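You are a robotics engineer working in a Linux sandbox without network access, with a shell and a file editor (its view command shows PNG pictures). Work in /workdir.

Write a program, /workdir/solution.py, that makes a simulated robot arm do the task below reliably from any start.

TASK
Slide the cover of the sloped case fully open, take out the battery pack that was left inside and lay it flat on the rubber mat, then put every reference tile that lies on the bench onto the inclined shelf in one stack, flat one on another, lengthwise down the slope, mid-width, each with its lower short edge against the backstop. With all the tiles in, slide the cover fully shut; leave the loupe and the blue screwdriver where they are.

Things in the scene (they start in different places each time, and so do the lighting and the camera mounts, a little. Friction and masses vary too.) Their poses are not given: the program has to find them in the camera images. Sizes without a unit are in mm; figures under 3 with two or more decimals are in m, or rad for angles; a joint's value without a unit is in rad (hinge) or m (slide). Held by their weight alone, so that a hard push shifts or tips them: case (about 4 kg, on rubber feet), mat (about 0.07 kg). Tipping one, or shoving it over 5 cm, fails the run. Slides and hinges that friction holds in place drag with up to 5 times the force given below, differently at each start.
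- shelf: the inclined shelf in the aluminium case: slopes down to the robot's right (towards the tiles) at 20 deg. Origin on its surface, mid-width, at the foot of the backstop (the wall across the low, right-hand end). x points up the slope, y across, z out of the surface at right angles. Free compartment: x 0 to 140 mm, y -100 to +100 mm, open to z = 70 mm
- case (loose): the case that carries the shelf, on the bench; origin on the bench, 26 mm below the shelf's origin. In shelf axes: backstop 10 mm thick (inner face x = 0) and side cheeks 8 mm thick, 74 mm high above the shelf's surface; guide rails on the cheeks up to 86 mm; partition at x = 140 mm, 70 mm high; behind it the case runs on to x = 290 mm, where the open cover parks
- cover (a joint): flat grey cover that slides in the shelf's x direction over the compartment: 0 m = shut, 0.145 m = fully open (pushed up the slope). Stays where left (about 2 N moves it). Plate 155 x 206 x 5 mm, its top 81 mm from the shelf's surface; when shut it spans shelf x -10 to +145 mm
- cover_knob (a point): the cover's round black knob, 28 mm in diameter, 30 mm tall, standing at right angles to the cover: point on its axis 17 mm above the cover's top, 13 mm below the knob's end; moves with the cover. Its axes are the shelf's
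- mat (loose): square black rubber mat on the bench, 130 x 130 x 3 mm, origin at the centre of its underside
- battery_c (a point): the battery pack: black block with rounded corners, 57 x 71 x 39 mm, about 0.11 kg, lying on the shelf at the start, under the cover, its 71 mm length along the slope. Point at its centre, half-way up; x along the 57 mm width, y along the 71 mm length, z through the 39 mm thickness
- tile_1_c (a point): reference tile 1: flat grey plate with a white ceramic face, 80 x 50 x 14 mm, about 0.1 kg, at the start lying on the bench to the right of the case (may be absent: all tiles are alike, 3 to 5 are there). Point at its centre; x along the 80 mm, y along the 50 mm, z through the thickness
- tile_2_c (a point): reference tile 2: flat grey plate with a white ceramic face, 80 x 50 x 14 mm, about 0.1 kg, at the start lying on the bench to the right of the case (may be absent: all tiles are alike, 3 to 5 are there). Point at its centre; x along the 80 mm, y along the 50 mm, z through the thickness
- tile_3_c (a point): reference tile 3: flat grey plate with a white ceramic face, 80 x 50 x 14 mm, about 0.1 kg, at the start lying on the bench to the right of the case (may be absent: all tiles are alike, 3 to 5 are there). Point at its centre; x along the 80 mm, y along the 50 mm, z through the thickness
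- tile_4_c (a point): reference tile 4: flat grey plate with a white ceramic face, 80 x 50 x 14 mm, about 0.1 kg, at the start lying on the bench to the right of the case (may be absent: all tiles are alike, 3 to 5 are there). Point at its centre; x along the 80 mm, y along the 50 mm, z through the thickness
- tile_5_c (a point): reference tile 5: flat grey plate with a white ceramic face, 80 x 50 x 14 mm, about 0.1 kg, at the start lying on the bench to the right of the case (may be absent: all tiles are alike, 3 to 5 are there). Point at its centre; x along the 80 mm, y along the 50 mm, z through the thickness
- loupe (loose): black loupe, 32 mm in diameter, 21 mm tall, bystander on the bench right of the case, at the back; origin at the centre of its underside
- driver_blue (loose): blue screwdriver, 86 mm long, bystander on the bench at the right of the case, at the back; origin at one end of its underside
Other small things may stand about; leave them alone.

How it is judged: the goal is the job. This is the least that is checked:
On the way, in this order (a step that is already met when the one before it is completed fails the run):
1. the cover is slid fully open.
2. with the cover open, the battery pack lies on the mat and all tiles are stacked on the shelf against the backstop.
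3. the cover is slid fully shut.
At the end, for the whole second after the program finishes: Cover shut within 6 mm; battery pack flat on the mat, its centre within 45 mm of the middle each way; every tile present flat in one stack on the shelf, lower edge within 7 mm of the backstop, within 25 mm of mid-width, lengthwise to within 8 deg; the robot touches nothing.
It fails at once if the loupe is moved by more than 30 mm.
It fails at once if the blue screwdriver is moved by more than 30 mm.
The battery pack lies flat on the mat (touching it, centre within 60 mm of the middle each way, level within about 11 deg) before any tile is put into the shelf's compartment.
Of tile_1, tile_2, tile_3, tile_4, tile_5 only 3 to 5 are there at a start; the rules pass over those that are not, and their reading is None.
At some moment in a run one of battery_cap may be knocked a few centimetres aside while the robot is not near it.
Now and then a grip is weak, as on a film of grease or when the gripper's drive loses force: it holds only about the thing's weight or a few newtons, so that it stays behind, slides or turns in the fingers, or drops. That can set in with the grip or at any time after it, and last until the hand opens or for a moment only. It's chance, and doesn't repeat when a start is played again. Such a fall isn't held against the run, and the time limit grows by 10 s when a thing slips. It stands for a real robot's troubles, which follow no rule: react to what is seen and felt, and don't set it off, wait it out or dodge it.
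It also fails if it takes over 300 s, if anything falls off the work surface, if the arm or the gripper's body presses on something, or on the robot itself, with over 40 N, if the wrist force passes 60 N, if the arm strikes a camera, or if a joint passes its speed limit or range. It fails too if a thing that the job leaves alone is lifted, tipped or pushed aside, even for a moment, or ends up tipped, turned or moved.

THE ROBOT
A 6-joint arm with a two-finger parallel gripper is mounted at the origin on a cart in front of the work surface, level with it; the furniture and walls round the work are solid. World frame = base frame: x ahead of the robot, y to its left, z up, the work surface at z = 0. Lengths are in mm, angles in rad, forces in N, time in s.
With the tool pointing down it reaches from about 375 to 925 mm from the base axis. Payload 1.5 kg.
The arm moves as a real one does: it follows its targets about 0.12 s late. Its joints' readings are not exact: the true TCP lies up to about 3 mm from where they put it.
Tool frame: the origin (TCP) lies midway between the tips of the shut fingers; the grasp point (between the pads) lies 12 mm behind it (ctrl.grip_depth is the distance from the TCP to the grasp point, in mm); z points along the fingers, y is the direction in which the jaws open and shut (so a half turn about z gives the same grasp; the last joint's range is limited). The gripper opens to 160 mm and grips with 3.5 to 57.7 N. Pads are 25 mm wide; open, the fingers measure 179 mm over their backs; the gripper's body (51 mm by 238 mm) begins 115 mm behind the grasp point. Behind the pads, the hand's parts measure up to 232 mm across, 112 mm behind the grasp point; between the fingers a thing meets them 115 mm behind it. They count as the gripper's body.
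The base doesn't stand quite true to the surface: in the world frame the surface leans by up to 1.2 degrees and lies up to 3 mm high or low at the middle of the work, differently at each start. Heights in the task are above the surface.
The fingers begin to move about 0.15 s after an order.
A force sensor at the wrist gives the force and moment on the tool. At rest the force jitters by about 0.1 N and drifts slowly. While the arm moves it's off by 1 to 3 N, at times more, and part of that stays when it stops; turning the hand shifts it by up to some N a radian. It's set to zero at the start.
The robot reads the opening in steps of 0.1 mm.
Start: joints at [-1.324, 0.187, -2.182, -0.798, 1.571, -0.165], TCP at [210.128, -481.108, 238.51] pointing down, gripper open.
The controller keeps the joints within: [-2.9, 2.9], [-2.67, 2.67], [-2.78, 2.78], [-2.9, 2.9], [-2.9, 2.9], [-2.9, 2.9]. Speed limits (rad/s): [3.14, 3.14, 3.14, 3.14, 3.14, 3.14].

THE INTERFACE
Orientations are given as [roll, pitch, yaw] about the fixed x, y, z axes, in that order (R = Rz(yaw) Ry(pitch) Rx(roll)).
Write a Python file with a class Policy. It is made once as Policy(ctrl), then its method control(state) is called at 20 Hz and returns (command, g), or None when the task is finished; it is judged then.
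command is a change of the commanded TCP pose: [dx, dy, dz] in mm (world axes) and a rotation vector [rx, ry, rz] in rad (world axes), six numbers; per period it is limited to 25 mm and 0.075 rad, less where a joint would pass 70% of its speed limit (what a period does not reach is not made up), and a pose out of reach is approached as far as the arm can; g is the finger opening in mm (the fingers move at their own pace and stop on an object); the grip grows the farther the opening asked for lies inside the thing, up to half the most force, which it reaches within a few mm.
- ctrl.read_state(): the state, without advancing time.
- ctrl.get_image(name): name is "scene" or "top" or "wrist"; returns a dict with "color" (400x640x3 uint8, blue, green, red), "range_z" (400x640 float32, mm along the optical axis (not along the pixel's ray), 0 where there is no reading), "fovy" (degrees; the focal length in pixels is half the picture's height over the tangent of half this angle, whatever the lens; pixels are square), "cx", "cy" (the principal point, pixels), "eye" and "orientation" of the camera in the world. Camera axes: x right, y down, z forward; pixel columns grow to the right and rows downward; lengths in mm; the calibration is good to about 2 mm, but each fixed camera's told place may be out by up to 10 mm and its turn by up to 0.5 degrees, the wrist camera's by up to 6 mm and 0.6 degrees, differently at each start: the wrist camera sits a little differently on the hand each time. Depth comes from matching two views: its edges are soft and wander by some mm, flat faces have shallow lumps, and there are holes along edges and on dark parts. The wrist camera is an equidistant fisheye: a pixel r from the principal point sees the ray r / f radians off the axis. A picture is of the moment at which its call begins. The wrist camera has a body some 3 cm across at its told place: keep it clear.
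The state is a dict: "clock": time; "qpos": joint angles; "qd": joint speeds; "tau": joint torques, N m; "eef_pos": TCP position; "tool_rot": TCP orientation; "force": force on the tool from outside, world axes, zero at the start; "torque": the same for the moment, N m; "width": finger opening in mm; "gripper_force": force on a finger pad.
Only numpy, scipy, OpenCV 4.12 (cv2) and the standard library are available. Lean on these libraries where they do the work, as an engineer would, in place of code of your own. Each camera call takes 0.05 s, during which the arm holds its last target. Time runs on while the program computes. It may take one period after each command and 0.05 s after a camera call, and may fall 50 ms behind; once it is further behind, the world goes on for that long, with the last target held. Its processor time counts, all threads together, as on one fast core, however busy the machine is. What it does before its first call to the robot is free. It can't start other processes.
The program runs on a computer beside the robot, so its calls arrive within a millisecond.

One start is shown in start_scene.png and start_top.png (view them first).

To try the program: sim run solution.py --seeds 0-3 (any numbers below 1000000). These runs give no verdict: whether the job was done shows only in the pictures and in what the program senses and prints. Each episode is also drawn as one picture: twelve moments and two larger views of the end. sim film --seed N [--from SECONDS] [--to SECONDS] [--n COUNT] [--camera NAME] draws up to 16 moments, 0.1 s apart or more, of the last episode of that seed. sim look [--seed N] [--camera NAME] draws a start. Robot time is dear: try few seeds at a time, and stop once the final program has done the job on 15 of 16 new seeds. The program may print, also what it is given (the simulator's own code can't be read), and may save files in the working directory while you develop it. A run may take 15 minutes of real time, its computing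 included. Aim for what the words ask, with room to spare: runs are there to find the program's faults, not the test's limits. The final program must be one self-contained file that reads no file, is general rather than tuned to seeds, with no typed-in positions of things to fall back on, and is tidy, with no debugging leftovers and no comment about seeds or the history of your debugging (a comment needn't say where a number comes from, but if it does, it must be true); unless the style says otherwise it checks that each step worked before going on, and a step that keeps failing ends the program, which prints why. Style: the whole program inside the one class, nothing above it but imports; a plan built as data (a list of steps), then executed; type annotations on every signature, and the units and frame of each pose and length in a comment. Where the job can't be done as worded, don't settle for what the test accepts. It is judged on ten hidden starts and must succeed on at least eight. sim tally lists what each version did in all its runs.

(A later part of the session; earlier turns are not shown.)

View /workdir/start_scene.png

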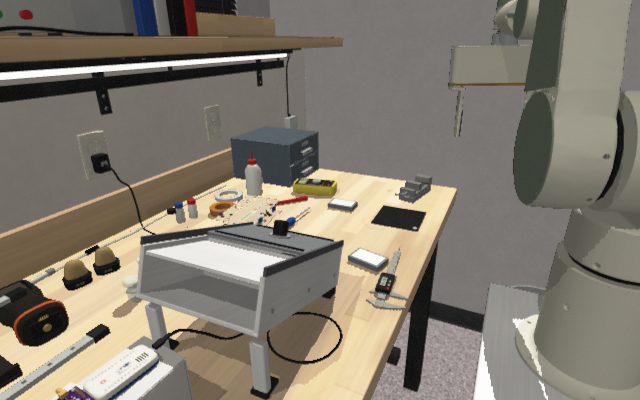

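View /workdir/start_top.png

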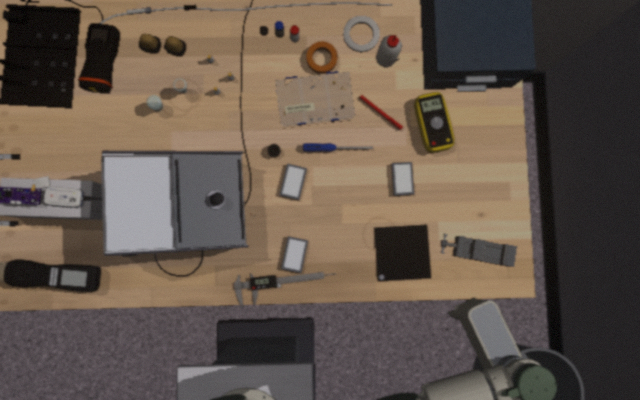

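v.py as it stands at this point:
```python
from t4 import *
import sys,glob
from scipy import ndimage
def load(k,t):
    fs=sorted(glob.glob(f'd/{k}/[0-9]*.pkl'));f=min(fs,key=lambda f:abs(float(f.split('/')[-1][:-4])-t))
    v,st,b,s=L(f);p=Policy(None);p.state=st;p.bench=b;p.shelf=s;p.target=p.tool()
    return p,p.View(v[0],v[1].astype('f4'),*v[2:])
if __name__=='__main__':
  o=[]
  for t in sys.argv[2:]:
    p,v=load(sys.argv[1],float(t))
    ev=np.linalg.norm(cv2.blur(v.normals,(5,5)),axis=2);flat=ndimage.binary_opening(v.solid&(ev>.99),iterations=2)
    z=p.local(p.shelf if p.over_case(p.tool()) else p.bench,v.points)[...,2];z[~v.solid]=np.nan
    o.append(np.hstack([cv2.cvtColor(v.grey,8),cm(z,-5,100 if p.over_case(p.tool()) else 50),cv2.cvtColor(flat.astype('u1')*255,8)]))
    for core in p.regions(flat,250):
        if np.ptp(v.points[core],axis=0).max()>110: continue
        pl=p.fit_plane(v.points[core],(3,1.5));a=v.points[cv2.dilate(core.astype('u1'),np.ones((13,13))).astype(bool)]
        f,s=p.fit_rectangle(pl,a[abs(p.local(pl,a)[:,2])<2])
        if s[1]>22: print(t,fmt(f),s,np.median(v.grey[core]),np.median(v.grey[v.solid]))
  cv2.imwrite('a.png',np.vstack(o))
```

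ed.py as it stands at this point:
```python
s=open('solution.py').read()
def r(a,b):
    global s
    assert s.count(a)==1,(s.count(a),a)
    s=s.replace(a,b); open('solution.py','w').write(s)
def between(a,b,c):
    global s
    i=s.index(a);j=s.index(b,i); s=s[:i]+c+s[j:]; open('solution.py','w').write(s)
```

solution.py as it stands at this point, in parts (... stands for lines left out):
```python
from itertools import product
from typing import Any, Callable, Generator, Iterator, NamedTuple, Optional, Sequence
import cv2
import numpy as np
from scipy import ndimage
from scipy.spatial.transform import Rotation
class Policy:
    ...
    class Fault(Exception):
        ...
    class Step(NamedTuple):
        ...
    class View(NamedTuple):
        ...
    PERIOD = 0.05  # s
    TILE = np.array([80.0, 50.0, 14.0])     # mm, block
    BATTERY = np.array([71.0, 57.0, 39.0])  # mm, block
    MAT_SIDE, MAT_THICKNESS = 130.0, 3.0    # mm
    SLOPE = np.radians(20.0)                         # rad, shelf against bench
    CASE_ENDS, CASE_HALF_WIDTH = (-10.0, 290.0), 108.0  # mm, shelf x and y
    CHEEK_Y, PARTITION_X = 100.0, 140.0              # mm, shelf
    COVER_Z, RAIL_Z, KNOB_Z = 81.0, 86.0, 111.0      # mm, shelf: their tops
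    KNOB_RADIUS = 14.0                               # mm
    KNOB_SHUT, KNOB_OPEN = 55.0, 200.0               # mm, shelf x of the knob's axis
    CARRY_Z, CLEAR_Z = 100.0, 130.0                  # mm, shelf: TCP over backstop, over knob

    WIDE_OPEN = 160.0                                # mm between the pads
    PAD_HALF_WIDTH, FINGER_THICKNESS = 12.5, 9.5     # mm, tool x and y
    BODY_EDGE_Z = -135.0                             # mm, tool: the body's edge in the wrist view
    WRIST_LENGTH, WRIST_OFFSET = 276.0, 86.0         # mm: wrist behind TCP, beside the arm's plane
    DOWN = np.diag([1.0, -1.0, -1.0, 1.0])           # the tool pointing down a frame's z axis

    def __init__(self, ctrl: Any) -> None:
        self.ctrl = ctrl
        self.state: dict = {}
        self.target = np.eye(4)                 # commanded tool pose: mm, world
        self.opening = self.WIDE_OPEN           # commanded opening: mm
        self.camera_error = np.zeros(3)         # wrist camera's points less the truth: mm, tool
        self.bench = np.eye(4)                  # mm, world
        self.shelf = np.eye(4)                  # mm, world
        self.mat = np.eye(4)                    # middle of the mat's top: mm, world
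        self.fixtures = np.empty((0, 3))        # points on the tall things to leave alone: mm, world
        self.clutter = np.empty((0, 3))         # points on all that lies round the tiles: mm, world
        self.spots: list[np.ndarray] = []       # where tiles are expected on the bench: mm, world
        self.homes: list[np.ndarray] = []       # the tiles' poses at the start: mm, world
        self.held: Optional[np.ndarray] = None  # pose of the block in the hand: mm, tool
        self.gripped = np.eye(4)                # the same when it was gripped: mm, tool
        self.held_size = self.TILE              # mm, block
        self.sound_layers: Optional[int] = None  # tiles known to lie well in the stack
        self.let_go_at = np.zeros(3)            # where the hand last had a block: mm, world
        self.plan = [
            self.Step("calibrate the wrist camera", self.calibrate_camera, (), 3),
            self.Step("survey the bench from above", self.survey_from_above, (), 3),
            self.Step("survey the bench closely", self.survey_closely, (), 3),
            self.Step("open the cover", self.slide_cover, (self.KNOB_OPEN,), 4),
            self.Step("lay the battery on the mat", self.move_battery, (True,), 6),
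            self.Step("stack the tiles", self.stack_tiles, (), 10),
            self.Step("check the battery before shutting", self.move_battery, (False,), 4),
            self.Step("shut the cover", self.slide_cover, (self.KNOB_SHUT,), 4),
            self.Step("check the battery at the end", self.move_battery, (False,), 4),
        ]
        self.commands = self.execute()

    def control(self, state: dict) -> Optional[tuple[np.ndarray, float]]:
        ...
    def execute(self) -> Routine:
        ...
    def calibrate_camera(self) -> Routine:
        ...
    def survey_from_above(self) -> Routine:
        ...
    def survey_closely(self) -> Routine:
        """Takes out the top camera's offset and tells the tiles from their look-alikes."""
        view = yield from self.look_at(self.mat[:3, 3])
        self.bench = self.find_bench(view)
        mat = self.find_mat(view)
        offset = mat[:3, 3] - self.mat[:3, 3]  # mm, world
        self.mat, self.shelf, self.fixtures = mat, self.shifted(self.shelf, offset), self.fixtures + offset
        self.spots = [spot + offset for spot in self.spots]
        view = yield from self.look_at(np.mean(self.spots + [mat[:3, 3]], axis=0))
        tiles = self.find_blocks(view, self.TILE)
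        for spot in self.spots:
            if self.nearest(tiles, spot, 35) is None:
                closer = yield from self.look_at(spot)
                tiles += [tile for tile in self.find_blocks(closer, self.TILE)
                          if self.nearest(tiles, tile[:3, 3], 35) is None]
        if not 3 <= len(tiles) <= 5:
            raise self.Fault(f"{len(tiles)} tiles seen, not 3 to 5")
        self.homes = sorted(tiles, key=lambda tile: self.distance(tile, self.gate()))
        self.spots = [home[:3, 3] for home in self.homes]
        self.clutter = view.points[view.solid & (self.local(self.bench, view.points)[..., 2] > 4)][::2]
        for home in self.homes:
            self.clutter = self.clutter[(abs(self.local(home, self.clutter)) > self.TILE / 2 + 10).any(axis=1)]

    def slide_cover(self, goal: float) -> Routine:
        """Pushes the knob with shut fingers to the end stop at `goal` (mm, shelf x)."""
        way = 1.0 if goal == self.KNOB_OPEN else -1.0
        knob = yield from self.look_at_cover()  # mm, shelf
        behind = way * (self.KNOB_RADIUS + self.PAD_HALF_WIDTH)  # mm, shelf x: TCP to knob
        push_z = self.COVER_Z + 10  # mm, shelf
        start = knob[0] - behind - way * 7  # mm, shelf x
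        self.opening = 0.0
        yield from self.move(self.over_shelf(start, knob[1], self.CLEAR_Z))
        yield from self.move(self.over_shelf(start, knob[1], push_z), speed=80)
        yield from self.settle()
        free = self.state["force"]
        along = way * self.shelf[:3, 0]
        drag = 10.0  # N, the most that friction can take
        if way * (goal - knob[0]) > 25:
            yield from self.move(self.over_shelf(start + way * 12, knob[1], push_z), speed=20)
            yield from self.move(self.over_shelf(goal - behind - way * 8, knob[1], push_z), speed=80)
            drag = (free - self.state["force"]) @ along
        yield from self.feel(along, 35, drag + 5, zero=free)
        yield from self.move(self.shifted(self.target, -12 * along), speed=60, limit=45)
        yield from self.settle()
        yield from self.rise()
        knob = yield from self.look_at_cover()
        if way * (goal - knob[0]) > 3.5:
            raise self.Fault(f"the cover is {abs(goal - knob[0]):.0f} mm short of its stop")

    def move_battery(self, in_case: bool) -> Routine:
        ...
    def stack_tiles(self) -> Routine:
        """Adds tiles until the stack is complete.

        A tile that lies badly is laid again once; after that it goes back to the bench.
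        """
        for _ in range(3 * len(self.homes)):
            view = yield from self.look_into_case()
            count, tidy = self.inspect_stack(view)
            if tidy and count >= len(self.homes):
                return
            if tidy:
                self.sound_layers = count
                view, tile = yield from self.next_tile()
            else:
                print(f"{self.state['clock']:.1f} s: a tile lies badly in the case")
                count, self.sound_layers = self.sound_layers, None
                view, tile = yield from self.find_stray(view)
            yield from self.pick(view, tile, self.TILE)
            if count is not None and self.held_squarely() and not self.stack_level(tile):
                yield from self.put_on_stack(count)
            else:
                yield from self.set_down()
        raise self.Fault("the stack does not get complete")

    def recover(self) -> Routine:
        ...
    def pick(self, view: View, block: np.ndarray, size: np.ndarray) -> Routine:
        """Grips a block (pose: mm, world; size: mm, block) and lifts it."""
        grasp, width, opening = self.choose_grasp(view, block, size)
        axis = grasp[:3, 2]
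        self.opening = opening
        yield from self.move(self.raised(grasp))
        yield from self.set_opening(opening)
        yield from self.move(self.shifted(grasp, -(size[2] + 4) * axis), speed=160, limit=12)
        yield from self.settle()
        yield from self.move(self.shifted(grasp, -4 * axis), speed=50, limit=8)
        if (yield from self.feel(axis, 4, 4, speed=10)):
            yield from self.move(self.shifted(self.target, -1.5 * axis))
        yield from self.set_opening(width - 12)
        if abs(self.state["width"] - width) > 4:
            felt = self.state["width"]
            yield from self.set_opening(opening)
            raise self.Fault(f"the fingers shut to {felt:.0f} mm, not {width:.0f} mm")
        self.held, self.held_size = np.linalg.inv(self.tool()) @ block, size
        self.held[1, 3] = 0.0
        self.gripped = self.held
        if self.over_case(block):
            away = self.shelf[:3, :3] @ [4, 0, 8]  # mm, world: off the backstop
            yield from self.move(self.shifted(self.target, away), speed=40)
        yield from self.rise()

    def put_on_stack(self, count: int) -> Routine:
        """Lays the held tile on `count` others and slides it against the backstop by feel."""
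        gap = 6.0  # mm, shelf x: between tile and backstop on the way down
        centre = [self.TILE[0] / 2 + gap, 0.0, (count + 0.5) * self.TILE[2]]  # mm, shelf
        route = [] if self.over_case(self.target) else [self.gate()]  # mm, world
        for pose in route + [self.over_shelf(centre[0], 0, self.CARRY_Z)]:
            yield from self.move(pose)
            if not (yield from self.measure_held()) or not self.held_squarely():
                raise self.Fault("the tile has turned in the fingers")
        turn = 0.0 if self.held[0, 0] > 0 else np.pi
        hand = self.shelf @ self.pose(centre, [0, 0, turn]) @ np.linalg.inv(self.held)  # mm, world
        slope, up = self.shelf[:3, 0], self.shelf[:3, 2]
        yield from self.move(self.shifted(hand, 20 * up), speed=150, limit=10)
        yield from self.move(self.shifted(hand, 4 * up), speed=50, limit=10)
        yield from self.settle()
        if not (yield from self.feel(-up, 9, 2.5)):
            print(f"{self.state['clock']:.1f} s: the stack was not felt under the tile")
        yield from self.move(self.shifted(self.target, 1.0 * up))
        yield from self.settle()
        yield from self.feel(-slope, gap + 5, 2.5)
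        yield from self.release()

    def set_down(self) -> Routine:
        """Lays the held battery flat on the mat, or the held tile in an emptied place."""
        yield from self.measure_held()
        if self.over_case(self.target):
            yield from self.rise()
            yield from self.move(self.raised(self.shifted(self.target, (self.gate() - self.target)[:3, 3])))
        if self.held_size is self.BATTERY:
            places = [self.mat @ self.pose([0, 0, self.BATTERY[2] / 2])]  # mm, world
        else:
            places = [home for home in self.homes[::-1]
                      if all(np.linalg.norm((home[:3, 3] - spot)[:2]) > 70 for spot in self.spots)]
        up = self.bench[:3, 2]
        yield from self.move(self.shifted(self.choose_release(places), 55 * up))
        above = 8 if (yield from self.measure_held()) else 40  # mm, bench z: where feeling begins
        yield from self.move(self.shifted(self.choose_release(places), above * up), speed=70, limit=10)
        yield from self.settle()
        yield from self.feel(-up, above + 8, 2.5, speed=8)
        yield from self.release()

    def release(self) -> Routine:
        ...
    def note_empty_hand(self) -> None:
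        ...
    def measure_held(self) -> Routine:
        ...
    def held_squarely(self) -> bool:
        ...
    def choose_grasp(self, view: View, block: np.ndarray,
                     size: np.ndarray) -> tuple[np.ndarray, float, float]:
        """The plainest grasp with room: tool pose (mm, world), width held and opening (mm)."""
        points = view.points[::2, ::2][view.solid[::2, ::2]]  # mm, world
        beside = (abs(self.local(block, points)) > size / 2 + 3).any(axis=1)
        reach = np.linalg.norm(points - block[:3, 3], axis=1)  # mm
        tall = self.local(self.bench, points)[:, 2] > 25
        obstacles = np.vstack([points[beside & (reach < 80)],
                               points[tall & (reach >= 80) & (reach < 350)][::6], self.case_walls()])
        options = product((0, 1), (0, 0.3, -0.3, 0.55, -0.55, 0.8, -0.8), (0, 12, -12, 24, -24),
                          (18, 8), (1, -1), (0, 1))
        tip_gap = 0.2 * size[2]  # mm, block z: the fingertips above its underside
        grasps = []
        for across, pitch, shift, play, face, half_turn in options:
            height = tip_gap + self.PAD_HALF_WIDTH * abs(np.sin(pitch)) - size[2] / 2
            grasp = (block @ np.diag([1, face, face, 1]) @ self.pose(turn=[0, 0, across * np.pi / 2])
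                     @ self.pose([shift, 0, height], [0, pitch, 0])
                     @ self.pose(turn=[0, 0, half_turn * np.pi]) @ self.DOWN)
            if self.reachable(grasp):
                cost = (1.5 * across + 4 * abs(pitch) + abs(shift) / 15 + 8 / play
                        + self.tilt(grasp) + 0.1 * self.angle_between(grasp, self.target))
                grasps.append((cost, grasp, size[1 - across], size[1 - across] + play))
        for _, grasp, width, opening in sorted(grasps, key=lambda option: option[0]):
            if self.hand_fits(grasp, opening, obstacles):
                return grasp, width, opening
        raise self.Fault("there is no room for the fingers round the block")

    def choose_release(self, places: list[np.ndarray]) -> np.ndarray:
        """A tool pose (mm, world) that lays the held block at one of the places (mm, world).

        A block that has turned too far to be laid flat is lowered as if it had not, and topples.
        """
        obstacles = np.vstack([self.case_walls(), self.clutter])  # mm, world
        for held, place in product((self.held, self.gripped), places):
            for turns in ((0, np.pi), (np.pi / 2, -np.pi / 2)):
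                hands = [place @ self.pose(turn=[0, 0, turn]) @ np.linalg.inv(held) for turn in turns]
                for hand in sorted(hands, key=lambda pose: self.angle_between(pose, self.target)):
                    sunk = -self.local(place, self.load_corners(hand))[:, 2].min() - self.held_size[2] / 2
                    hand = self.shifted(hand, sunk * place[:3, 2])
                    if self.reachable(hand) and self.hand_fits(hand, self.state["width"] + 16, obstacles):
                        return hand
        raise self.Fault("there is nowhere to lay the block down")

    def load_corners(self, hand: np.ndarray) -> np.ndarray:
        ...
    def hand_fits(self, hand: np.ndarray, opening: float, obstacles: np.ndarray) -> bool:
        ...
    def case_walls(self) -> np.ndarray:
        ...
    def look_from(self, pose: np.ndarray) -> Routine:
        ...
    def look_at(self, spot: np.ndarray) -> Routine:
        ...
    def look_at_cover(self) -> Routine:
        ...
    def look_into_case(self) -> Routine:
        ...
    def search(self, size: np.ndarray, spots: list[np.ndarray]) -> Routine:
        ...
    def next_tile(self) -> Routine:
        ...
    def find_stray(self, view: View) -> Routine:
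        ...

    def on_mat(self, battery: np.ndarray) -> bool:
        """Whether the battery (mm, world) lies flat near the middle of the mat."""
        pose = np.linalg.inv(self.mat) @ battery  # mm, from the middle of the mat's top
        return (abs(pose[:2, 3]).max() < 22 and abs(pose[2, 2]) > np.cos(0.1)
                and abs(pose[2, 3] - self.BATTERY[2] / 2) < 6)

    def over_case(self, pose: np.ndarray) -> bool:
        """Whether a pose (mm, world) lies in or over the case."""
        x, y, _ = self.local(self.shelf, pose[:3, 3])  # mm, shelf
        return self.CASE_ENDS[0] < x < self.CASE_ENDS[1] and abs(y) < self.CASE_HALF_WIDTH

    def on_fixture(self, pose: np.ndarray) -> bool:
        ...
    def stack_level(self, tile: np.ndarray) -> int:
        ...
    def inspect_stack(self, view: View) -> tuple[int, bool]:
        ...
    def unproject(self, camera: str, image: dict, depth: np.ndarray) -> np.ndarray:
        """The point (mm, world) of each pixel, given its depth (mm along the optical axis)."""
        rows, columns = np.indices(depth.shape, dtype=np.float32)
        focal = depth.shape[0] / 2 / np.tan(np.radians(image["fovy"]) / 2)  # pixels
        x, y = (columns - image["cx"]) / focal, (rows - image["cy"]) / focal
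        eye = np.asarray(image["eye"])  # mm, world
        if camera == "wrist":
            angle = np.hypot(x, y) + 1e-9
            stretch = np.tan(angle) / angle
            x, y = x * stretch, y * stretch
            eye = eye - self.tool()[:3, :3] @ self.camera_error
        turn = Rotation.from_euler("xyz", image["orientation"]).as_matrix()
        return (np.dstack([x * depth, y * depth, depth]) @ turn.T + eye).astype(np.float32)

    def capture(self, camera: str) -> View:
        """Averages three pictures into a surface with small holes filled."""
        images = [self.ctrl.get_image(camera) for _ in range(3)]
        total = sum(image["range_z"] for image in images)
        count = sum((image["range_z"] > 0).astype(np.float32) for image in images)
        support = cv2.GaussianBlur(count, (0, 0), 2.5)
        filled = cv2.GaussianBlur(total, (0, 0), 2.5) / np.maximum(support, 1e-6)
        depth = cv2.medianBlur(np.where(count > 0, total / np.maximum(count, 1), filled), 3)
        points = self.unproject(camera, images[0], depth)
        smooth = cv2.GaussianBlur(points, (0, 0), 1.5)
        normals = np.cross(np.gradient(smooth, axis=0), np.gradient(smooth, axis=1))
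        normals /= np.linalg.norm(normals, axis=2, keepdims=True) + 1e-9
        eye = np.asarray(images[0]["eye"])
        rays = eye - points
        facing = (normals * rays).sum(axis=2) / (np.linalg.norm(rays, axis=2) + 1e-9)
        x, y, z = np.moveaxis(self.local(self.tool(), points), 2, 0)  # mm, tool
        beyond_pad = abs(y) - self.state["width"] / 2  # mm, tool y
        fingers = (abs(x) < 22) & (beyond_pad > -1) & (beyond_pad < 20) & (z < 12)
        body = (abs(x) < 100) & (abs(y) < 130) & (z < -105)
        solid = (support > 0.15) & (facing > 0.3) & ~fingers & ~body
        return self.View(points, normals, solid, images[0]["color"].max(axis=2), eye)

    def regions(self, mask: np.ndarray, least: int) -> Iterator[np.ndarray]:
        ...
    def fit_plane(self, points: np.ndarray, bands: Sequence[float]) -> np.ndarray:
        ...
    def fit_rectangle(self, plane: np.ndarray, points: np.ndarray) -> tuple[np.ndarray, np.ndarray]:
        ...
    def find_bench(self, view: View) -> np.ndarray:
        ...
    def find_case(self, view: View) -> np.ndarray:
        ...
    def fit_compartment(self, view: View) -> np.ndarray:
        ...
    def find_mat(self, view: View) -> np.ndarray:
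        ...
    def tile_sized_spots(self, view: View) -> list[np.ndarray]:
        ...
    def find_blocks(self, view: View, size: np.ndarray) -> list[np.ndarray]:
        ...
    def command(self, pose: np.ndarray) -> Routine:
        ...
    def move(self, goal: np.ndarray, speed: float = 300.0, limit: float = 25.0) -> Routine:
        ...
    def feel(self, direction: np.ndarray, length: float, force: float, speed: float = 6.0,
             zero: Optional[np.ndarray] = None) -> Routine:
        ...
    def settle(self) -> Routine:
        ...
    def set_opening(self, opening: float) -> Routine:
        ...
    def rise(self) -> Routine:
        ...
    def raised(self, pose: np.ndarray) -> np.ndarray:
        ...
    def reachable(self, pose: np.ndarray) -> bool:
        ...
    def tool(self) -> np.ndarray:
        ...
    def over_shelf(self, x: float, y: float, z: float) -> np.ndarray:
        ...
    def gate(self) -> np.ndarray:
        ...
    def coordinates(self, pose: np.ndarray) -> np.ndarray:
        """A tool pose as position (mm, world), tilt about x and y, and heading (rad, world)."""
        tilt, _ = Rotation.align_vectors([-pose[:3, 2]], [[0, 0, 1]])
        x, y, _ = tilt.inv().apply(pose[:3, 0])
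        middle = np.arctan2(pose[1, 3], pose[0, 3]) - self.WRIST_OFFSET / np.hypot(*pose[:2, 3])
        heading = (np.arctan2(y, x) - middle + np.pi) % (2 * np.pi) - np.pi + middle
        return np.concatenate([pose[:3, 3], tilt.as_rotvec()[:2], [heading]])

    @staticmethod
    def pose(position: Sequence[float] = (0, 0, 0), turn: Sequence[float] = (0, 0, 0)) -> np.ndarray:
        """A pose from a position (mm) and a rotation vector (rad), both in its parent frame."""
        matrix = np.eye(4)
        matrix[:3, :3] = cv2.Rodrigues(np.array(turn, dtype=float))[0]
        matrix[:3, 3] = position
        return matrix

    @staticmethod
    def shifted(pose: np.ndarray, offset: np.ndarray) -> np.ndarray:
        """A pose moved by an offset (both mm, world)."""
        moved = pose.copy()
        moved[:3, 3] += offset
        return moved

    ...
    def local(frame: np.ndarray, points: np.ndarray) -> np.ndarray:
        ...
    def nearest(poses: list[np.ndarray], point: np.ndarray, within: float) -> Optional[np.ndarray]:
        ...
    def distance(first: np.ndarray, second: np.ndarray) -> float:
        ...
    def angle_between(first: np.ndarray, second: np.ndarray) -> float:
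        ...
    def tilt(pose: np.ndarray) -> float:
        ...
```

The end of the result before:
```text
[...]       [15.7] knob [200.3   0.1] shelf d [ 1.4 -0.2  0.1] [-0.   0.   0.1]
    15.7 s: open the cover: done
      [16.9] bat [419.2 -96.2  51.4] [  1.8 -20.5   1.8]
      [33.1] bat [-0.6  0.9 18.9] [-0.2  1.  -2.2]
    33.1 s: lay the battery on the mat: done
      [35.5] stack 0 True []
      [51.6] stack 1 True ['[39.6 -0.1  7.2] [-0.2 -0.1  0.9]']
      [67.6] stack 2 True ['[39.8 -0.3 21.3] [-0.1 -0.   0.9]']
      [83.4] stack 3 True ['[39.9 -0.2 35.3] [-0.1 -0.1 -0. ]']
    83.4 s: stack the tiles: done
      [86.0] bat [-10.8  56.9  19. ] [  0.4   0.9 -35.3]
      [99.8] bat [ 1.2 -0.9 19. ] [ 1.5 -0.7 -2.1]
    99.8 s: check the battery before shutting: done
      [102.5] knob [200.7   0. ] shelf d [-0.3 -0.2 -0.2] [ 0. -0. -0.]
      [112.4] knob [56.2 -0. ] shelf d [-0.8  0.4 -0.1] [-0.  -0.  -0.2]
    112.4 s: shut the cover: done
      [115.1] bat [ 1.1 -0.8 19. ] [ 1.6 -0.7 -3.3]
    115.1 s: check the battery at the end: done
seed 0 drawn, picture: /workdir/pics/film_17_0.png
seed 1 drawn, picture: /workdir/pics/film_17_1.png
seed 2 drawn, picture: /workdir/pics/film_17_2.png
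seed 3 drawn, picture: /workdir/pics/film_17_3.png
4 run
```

```bash
cd /workdir; ls d/450523 d/432846; python3 v.py 450523 3.5 17.2 23.7 >/dev/null; cp a.png b.png;  python3 v.py 432846 23.5 27 92 >/dev/null; python3 -c "
from v import *
cv2.imwrite('a.png',cv2.resize(np.vstack([cv2.imread('b.png'),cv2.imread('a.png')]),None,fx=.75,fy=.75))
for k,t in ((450523,17.2),(450523,23.7),(450523,24.3),(432846,23.5),(432846,27),(403280,23),(403280,27),(411890,23),(411890,27)):
  p,v=load(k,t);o=p.fit_rectangle
  def fr(a,b):
    r=o(a,b);print('   ',r[1]);return r
  p.fit_rectangle=fr
  print(k,t,[fmt(np.linalg.inv(p.tool())@b) for b in p.find_blocks(v,p.BATTERY)],p.state['width'])
"
```

View /workdir/a.png

```text
d/432846:
000.3.pkl
002.1.pkl
003.5.pkl
005.9.pkl
015.9.pkl
017.2.pkl
022.6.pkl
029.7.pkl
037.2.pkl
039.8.pkl
042.2.pkl
048.6.pkl
049.9.pkl
056.3.pkl
058.7.pkl
065.0.pkl
066.3.pkl
072.6.pkl
075.2.pkl
081.0.pkl
082.3.pkl
088.4.pkl
091.0.pkl
092.1.pkl
096.9.pkl
098.0.pkl
103.5.pkl
106.3.pkl
116.3.pkl
119.1.pkl
log.pkl

d/450523:
000.3.pkl
002.1.pkl
003.5.pkl
005.9.pkl
016.0.pkl
017.2.pkl
022.6.pkl
024.3.pkl
025.0.pkl
025.8.pkl
026.6.pkl
027.3.pkl
log.pkl
    [27.5 26.6]
    [72.9 58.6]
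450523 17.2 ['[ -8.5  -7.9 111.9] [-178.8    1.     0.2]'] 160.00799999999998
    [148.7  52.5]
    [71.7 61.3]
450523 23.7 ['[ -1.5  -1.1 -11.9] [-180.    -0.3    1.1]'] 55.934999999999995
    [148.7  52.5]
    [71.7 61.3]
450523 24.3 ['[ -1.5  -1.1 -11.9] [-180.    -0.3    1.1]'] 55.934999999999995
    [27.9 19.4]
    [73.5 60.5]
432846 23.5 ['[ -2.5   0.5 -12.5] [-180.    -0.1   -2.6]'] 55.821999999999996
    [72.6 60.8]
432846 27 ['[ -2.5  -0.6 -12.5] [180.   -0.1   1.9]'] 55.821999999999996
    [27.7 15.1]
    [72.8 61.3]
403280 23 ['[ -4.4  -0.7 -11.1] [179.9  -1.7   1.1]'] 55.821999999999996
    [73.  61.3]
403280 27 ['[ -5.5  -0.4 -10.2] [-179.9    2.5  179.3]'] 55.708999999999996
    [26.5 22.3]
    [72.2 60.7]
411890 23 ['[ -2.8  -0.1 -12.4] [-179.8   -0.1   -0.8]'] 55.821999999999996
    [71.9 60.4]
411890 27 ['[ -2.7   0.  -12.3] [-179.8   -0.1    0.6]'] 55.821999999999996
```

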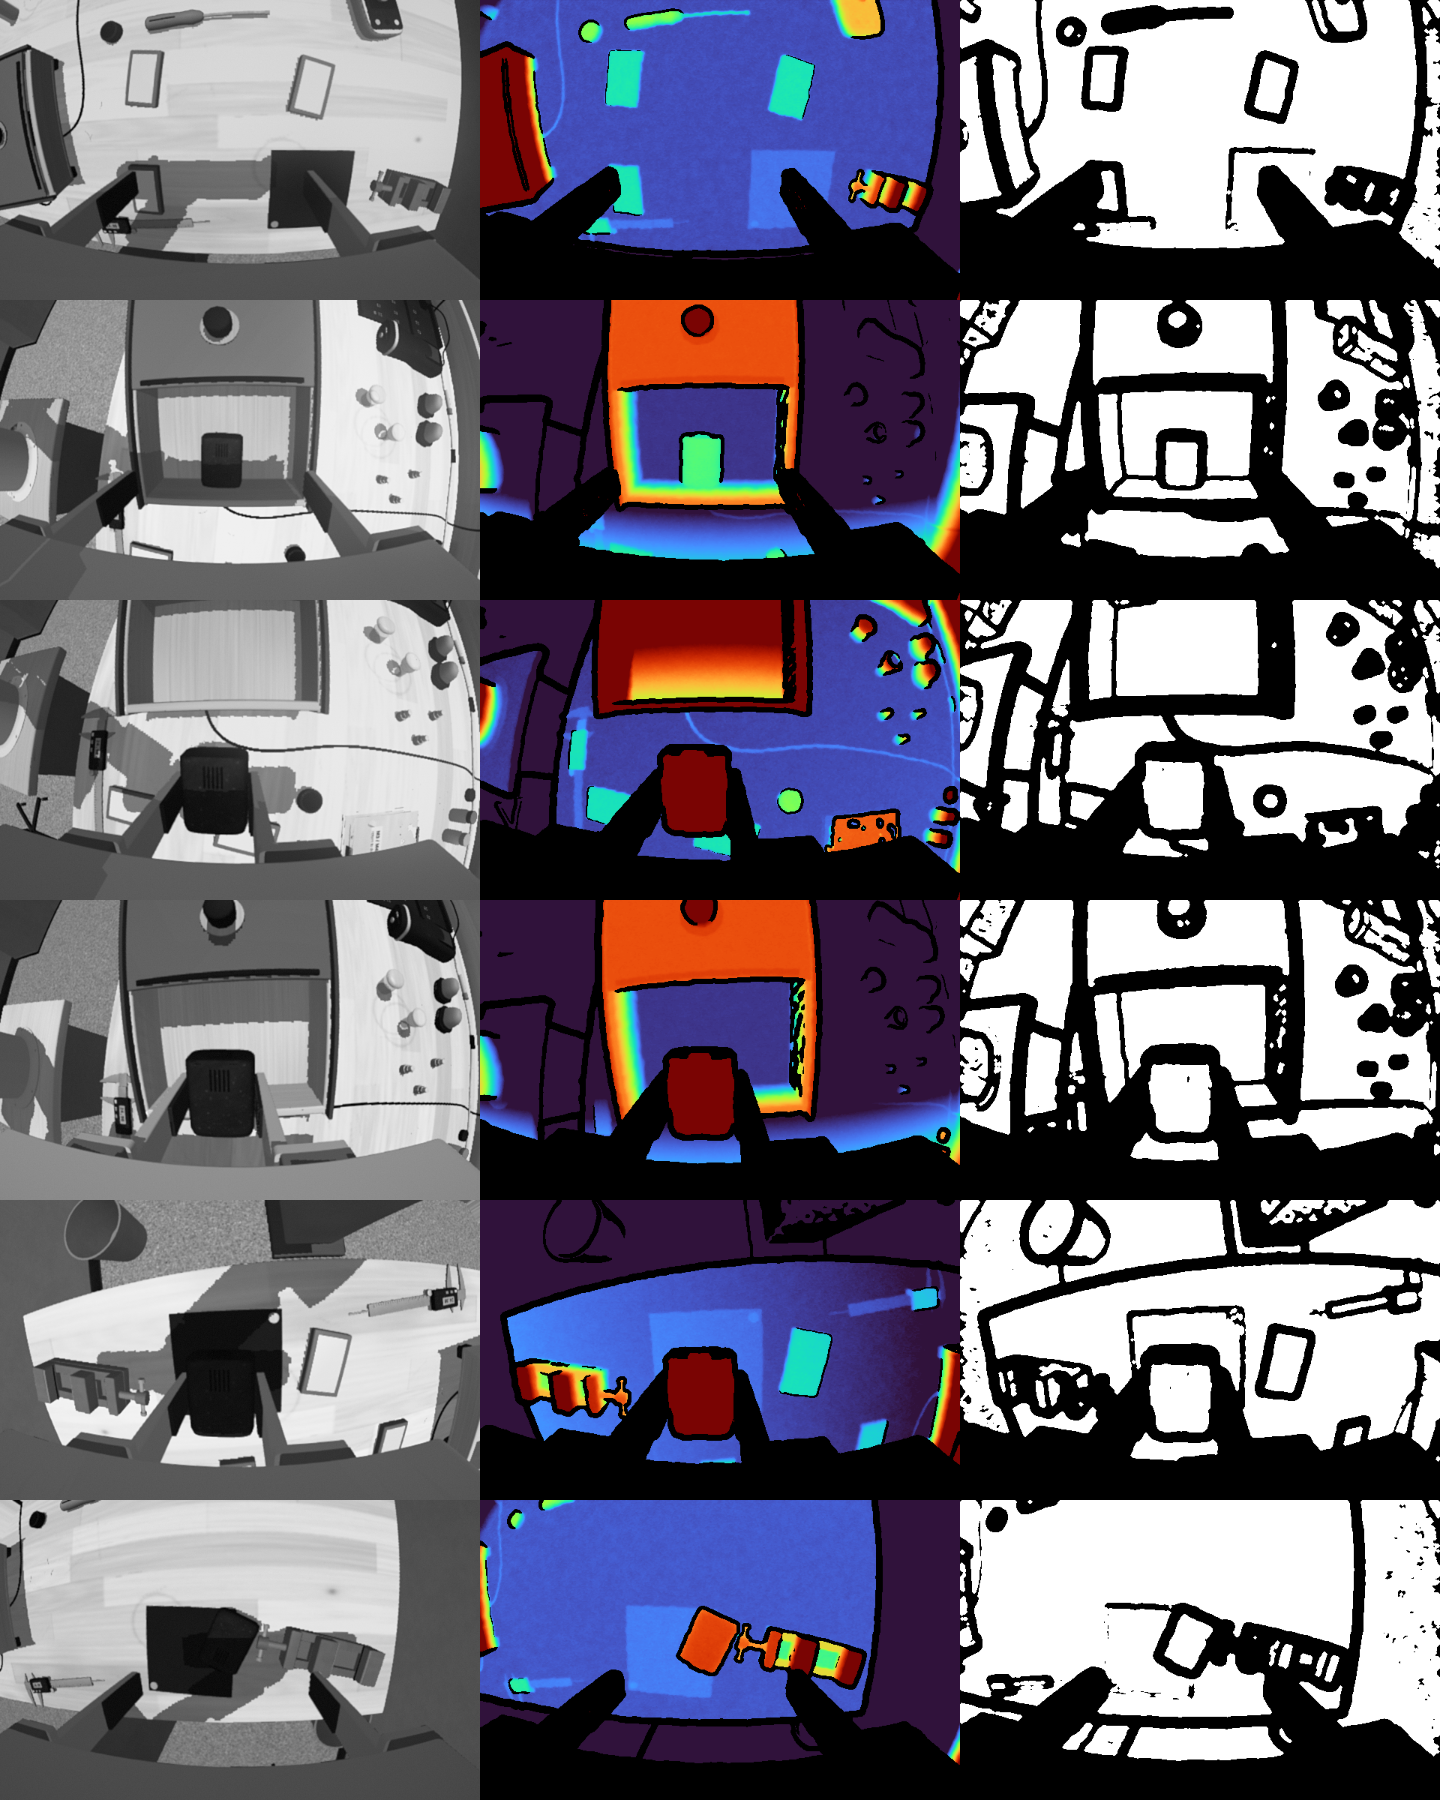

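```bash
cd /workdir; python3 - <<'E'
from ed import *
r('''        solid = (support > 0.15) & (facing > 0.3) & ~fingers & ~body
''','''        jump = cv2.morphologyEx(depth, cv2.MORPH_GRADIENT, np.ones((3, 3), np.uint8)) > 0.05 * depth
        solid = ndimage.binary_opening((support > 0.15) & (facing > 0.3) & ~(jump | fingers | body))
''')
r("0.1 * self.angle_between(grasp, self.target))","0.1 * self.turn_to(grasp))")
between("    @staticmethod\n    def angle_between","    @staticmethod\n    def tilt","")
r('''    @staticmethod
    def pose(''','''    def turn_to(self, pose: np.ndarray) -> float:
        """How far (rad) the hand has to turn to reach a pose (mm, world)."""
        return np.linalg.norm((self.coordinates(pose) - self.coordinates(self.target))[3:])

    @staticmethod
    def pose(''')
r('''        tilt, _ = Rotation.align_vectors([-pose[:3, 2]], [[0, 0, 1]])
        x, y, _ = tilt.inv().apply(pose[:3, 0])
''','''        tilt = np.cross(pose[:3, 2], [0, 0, 1]) / np.sinc(self.tilt(pose) / np.pi)
        x, y, _ = self.local(self.pose(turn=tilt), pose[:3, 0])
''')
r("tilt.as_rotvec()[:2]","tilt[:2]")
between('''        for held, place in product((self.held''','''        raise self.Fault("there is nowhere''','''        turns = np.arange(0, 2 * np.pi, np.pi / 2)
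        crosswise_cost = 0.0 if self.held_size is self.BATTERY else 10.0  # a tile's place is oblong
        for held, place in product((self.held, self.gripped), places):
            hands = {turn: place @ self.pose(turn=[0, 0, turn]) @ np.linalg.inv(held) for turn in turns}
            costs = {turn: self.turn_to(hands[turn]) + crosswise_cost * abs(np.sin(turn)) for turn in turns}
            for turn in sorted(turns, key=costs.get):
                lowest = self.local(place, self.load_corners(hands[turn]))[:, 2].min()  # mm, place
                hand = self.shifted(hands[turn], -(lowest + self.held_size[2] / 2) * place[:3, 2])
                if self.reachable(hand) and self.hand_fits(hand, self.state["width"] + 16, obstacles):
                    return hand
''')
between("        self.clutter = view.points[view.solid &","\n    def slide_cover",'''        points = view.points[view.solid][::2]  # mm, world
        height = self.local(self.bench, points)[:, 2]  # mm, bench
        other = (height > 4) & (height < 100) & (abs(self.local(mat, points)).max(axis=1) > self.MAT_SIDE / 2)
        for home in self.homes:
            other &= (abs(self.local(home, points)) > self.TILE / 2 + 10).any(axis=1)
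        self.clutter = points[other]
''')
r('''        offset = mat[:3, 3] - self.mat[:3, 3]  # mm, world
''','''        offset = mat[:3, 3] - self.mat[:3, 3]  # mm, world
        self.top_error = self.top_error - offset
''')
r('''        self.bench = np.eye(4) ''','''        self.top_error = np.zeros(3)            # top camera's points less the truth: mm, world
        self.bench = np.eye(4) ''')
r('''@ self.camera_error
''','''@ self.camera_error
        else:
            eye = eye - self.top_error
''')
r('''    def over_case(''','''    def battery_moved(self) -> bool:
        """Whether the top camera sees the middle of the mat bare."""
        view = self.capture("top")
        x, y, z = self.local(self.mat, view.points[view.solid]).T  # mm, from the middle of the mat's top
        middle = z[(np.hypot(x, y) < 20) & (z < 80)]
        return len(middle) > 40 and np.mean(middle < self.BATTERY[2] / 2) > 0.7

    def over_case(''')
r('''                self.sound_layers = count
''','''                self.sound_layers = count
                if self.battery_moved():
                    yield from self.move_battery(False)
''')
between('''        route = []''','''        turn = 0.0 if self.held''','''        if not self.over_case(self.target):
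            yield from self.carry_squarely(self.gate())
            if self.battery_moved():
                raise self.Fault("the battery has left the middle of the mat")
        yield from self.carry_squarely(self.over_shelf(centre[0], 0, self.CARRY_Z))
''')
r('''    def set_down(''','''    def carry_squarely(self, pose: np.ndarray) -> Routine:
        """Carries the tile to a tool pose (mm, world) and checks how it sits in the hand."""
        yield from self.move(pose)
        if not (yield from self.measure_held()) or not self.held_squarely():
            raise self.Fault("the tile has turned in the fingers")

    def set_down(''')
r('''        if abs(self.state["width"] - width) > 4:
            felt = self.state["width"]
            yield from self.set_opening(opening)
            raise self.Fault(f"the fingers shut to {felt:.0f} mm, not {width:.0f} mm")
''','''        felt, force = self.state["width"], self.state["gripper_force"]  # mm, N
        if abs(felt - width) > 4 or force < self.FIRM_GRIP:
            yield from self.set_opening(opening)
            raise self.Fault(f"a poor grip: {force:.0f} N at {felt:.0f} mm on a block of {width:.0f} mm")
''')
r('''    WRIST_LENGTH, WRIST''','''    FIRM_GRIP = 15.0                                 # N on a pad
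    WRIST_LENGTH, WRIST''')
E
cat > inj.py <<'E'

Base2=Policy
class Policy(Base2):
    def control(s,st):
        r=super().control(st)
        if r is None or s.key is None: return r
        if not hasattr(s,'rng'): s.rng=np.random.default_rng(s.key); s.was=False; s.at=None; s.left=3
        h=s.held is not None
        if h and not s.was:
            s.at=st['clock']+s.rng.uniform(1.0,6.0) if s.left and s.rng.random()<.55 else None
        if not h: s.at=None
        s.was=h
        if s.at and st['clock']>s.at:
            s.until=st['clock']+.3; s.at=None; s.left-=1; s.w=st['width']+1.5; s.p('INJECT',s.local(s.shelf,st['eef_pos']).round(),st['eef_pos'].round(),f=1)
        if st['clock']<getattr(s,'until',0): return r[0],s.w
        return r
E
cat solution.py hook.py inj.py > dev.py && sim run dev.py --seeds 1,8,9,10 | grep -v -e knob -e survey -e calibrate
```

```text
seed 1: ran (148.42 s, 2.17 s of it while the program computed)
  peaks (forces smoothed over 0.04 s; joint_speed as a share of its limit): {'wrist_N': 16.49, 'joint_speed': 0.47}
  printed:
    key 450523 cam [-2.5 -3.5 -2.4]
    16.1 s: open the cover: done
      [17.3] bat [-111.7 -442.7   51.5] [  1.3 -20.7 -83.3]
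      [27.2] INJECT [-376.  172.  131.] [ 411. -376.   23.]
      [27.4] WEAK 0.0 56.952 [ 411. -376.   20.]
      [27.7] firm 28.862642634761468 55.708999999999996 [ 411. -377.   20.]
      [29.6] bat [ 1.5  1.2 18.6] [   1.3   -0.8 -179. ]
    29.6 s: lay the battery on the mat: done
      [32.2] stack 0 True []
      [39.5] WEAK 13.378755301237106 49.946 [ 579. -124.   77.]
      [41.6] INJECT [-75.   1. 100.] [548. -64.  94.]
    42.1 s: stack the tiles: try 1: the block slipped out of the fingers
      [44.0] stack 0 True []
      [46.8] bat [35.2 46.7 18.5] [-0.5  0.9 -1. ]
      [51.5] INJECT [-399.  212.  183.] [ 376. -419.   64.]
      [51.7] WEAK 0.0 56.839 [ 390. -403.   65.]
    52.0 s: stack the tiles: try 2: the block slipped out of the fingers
      [54.8] stack 0 True []
      [72.3] stack 1 True ['[39.8 -0.2  7.2] [ 0.1  0.  -0.3]']
      [79.4] WEAK 11.433527022600174 49.946 [ 562. -312.   63.]
    79.6 s: stack the tiles: try 3: the block slipped out of the fingers
      [81.7] stack 1 True ['[39.9 -0.9  7.2] [ 0. -0. -0.]']
      [97.8] stack 2 True ['[39.2 -1.5 21.1] [ 0.1 -0.2 -0.2]']
      [118.5] stack 3 True ['[39.5 -0.6 35.1] [ 0.1 -0.1  0.5]']
    118.5 s: stack the tiles: done
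      [121.2] bat [31.1 15.9 18.5] [   1.1   -0.9 -165. ]
      [131.2] bat [-1.8  0.5 18.7] [-1.1  0.9 -0.4]
    131.2 s: check the battery before shutting: done
    143.9 s: shut the cover: done
      [146.8] bat [-2.   0.7 18.5] [-1.2  0.8 -0.2]
    146.8 s: check the battery at the end: done
seed 8: ran (138.35 s, 2.05 s of it while the program computed)
  peaks (forces smoothed over 0.04 s; joint_speed as a share of its limit): {'wrist_N': 14.23, 'joint_speed': 0.43}
  printed:
    key 414612 cam [-1.6 -1.5 -2.5]
    16.2 s: open the cover: done
      [17.5] bat [ 448.7 -107.    55.1] [  1.6 -20.9   2.3]
      [24.1] INJECT [-74.  -1. 104.] [539. -64.  98.]
      [24.3] WEAK 0.0 56.839 [537. -71.  97.]
    24.6 s: lay the battery on the mat: try 1: the block slipped out of the fingers
      [32.0] bat [ 332.  -103.3   16.8] [ 1.5 -0.8 -9.6]
      [46.1] bat [ 0.4 -2.2 18.6] [ 1.6 -0.9  0.4]
    46.1 s: lay the battery on the mat: done
      [48.7] stack 0 True []
      [57.0] INJECT [-88.  -7. 101.] [545. -75.  90.]
      [57.2] WEAK 0.0 50.736999999999995 [540. -68.  92.]
    57.5 s: stack the tiles: try 1: the block slipped out of the fingers
      [59.3] stack 0 True []
      [76.1] stack 1 True ['[39.7 -0.8  7.2] [-0.2  0.2  0.1]']
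      [83.4] INJECT [-131.  114.  104.] [ 427. -125.   78.]
      [83.6] WEAK 0.10687827598303556 50.85 [ 443. -115.   80.]
    83.9 s: stack the tiles: try 2: the block slipped out of the fingers
      [85.8] stack 1 True ['[39.6 -1.4  7.2] [-0.3  0.2 -0.2]']
      [102.2] stack 2 True ['[39.4 -1.2 21.1] [-0.2  0.1 -0.2]']
      [118.5] stack 3 True ['[39.2 -1.2 35.1] [-0.4  0.1 -0.3]']
    118.5 s: stack the tiles: done
      [121.2] bat [-0.2 -1.9 18.6] [ 1.7 -0.9  0.3]
    121.2 s: check the battery before shutting: done
    133.8 s: shut the cover: done
      [136.8] bat [-0.3 -2.7 18.6] [ 1.6 -0.8 -0.8]
    136.8 s: check the battery at the end: done
seed 9: ran (138.47 s, 2.17 s of it while the program computed)
  peaks (forces smoothed over 0.04 s; joint_speed as a share of its limit): {'wrist_N': 10.94, 'joint_speed': 0.45}
  printed:
    key 425297 cam [ 0.1  2.9 -3. ]
    15.5 s: open the cover: done
      [16.7] bat [158.2 402.7  52.9] [  1.7 -21.4  88.1]
      [29.9] bat [ 1.5 -1.7 18.9] [ 1.1 -0.9  1.9]
    29.9 s: lay the battery on the mat: done
      [32.4] stack 0 True []
      [49.3] stack 1 True ['[39.2 -0.8  7.2] [-0.2 -0.1  0.2]']
      [52.0] bat [-39.6 -40.5  18.8] [ 0.3 -1.  -1.7]
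      [62.0] bat [ 2.  -1.7 18.9] [ 0.9 -0.9  0.8]
      [72.4] INJECT [46. -1. 36.] [546.  46.  72.]
      [72.6] WEAK 0.0 50.85 [545.  49.  65.]
      [72.9] firm 28.84559601545334 49.72 [544.  51.  58.]
      [77.9] stack 2 True ['[39.6 -0.4 21.1] [-0.  0. -0.]']
      [87.7] INJECT [ 45.  -1. 100.] [548.  23. 133.]
    87.9 s: stack the tiles: try 1: the tile has turned in the fingers
      [87.9] WEAK 0.0 50.85 [548.  24. 133.]
    88.4 s: stack the tiles: try 2: the block slipped out of the fingers
      [90.2] stack 0 False ['[24.3 -2.3 60.8] [-0.1 43.5 -0.4]']
    90.2 s: a tile lies badly in the case
      [99.3] INJECT [46. -1. 36.] [545.  46.  73.]
      [99.5] WEAK 0.0 50.736999999999995 [545.  47.  72.]
      [99.8] firm 28.852754831314087 49.72 [545.  47.  70.]
      [102.8] stack 3 True ['[39.4 -0.4 35.2] [0.  0.  0.1]']
      [118.8] stack 4 True ['[39.6 -0.2 49.2] [-0.2  0.   0.4]']
    118.8 s: stack the tiles: done
      [121.4] bat [ 1.8 -2.1 18.8] [ 1.1 -1.   1.1]
    121.4 s: check the battery before shutting: done
    134.1 s: shut the cover: done
      [136.9] bat [ 1.8 -2.1 18.8] [ 1.  -0.9  1.2]
    136.9 s: check the battery at the end: done
seed 10: ran (187.17 s, 2.97 s of it while the program computed)
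  peaks (forces smoothed over 0.04 s; joint_speed as a share of its limit): {'wrist_N': 18.62, 'joint_speed': 0.43}
  printed:
    key 438382 cam [-3.7 -3.3  1.2]
    17.2 s: open the cover: done
      [18.5] bat [ 428.4 -164.1   50.5] [  1.7 -20.6  -1.5]
      [28.3] INJECT [-379.  154.  130.] [ 417. -376.   18.]
      [28.5] WEAK 0.0 56.839 [ 418. -377.   18.]
      [28.8] firm 28.78207755573385 55.821999999999996 [ 418. -376.   17.]
      [30.7] bat [-0.2  0.7 18.8] [  1.2  -0.9 -89.1]
    30.7 s: lay the battery on the mat: done
      [33.3] stack 0 True []
      [50.2] stack 1 True ['[39.6 -0.7  7.2] [0.1 0.2 0.6]']
    59.1 s: stack the tiles: try 1: the battery has left the middle of the mat
      [68.2] stack 1 True ['[39.7 -0.5  7.2] [0.1 0.1 0.6]']
      [72.2] bat [ 77.8 -44.5  16.6] [ -5.1   0.  -87.1]
      [76.9] INJECT [-284.   88.  146.] [ 478. -288.   65.]
      [77.1] WEAK 0.038322986802086234 56.160999999999994 [ 472. -300.   64.]
    77.5 s: stack the tiles: try 2: the block slipped out of the fingers
      [80.2] stack 1 True ['[39.9 -0.7  7.2] [0.1 0.2 1. ]']
      [84.2] bat [ 73.7 -55.4  16.9] [ -6.3   0.  -93.4]
      [94.4] bat [-1.  -1.8 18.7] [  1.2  -0.8 -91.1]
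      [101.2] INJECT [-105.   72.  102.] [ 482. -104.   87.]
      [101.4] WEAK 0.0 50.85 [502. -95.  89.]
    101.8 s: stack the tiles: try 3: the block slipped out of the fingers
      [103.6] stack 1 True ['[40.1 -0.2  7.2] [0.1 0.1 0.3]']
      [119.7] stack 2 True ['[39.7 -0.1 21.2] [ 0.   0.1 -0.9]']
      [135.7] stack 3 True ['[39.8 -0.3 35.2] [ 0.2  0.1 -0.3]']
      [151.1] stack 4 True ['[39.5 -1.3 49.2] [ 0.1  0.1 -0.5]']
      [167.2] stack 5 True ['[39.7 -0.3 63.3] [0.1 0.1 0.4]']
    167.2 s: stack the tiles: done
      [169.9] bat [-0.7 -2.4 18.7] [  1.4  -1.  -89.9]
    169.9 s: check the battery before shutting: done
    182.7 s: shut the cover: done
      [185.6] bat [-0.6 -1.9 18.7] [  1.2  -0.9 -89.6]
    185.6 s: check the battery at the end: done
seed 1 drawn, picture: /workdir/pics/film_21_1.png
seed 8 drawn, picture: /workdir/pics/film_21_8.png
seed 9 drawn, picture: /workdir/pics/film_21_9.png
seed 10 drawn, picture: /workdir/pics/film_21_10.png
4 run
```

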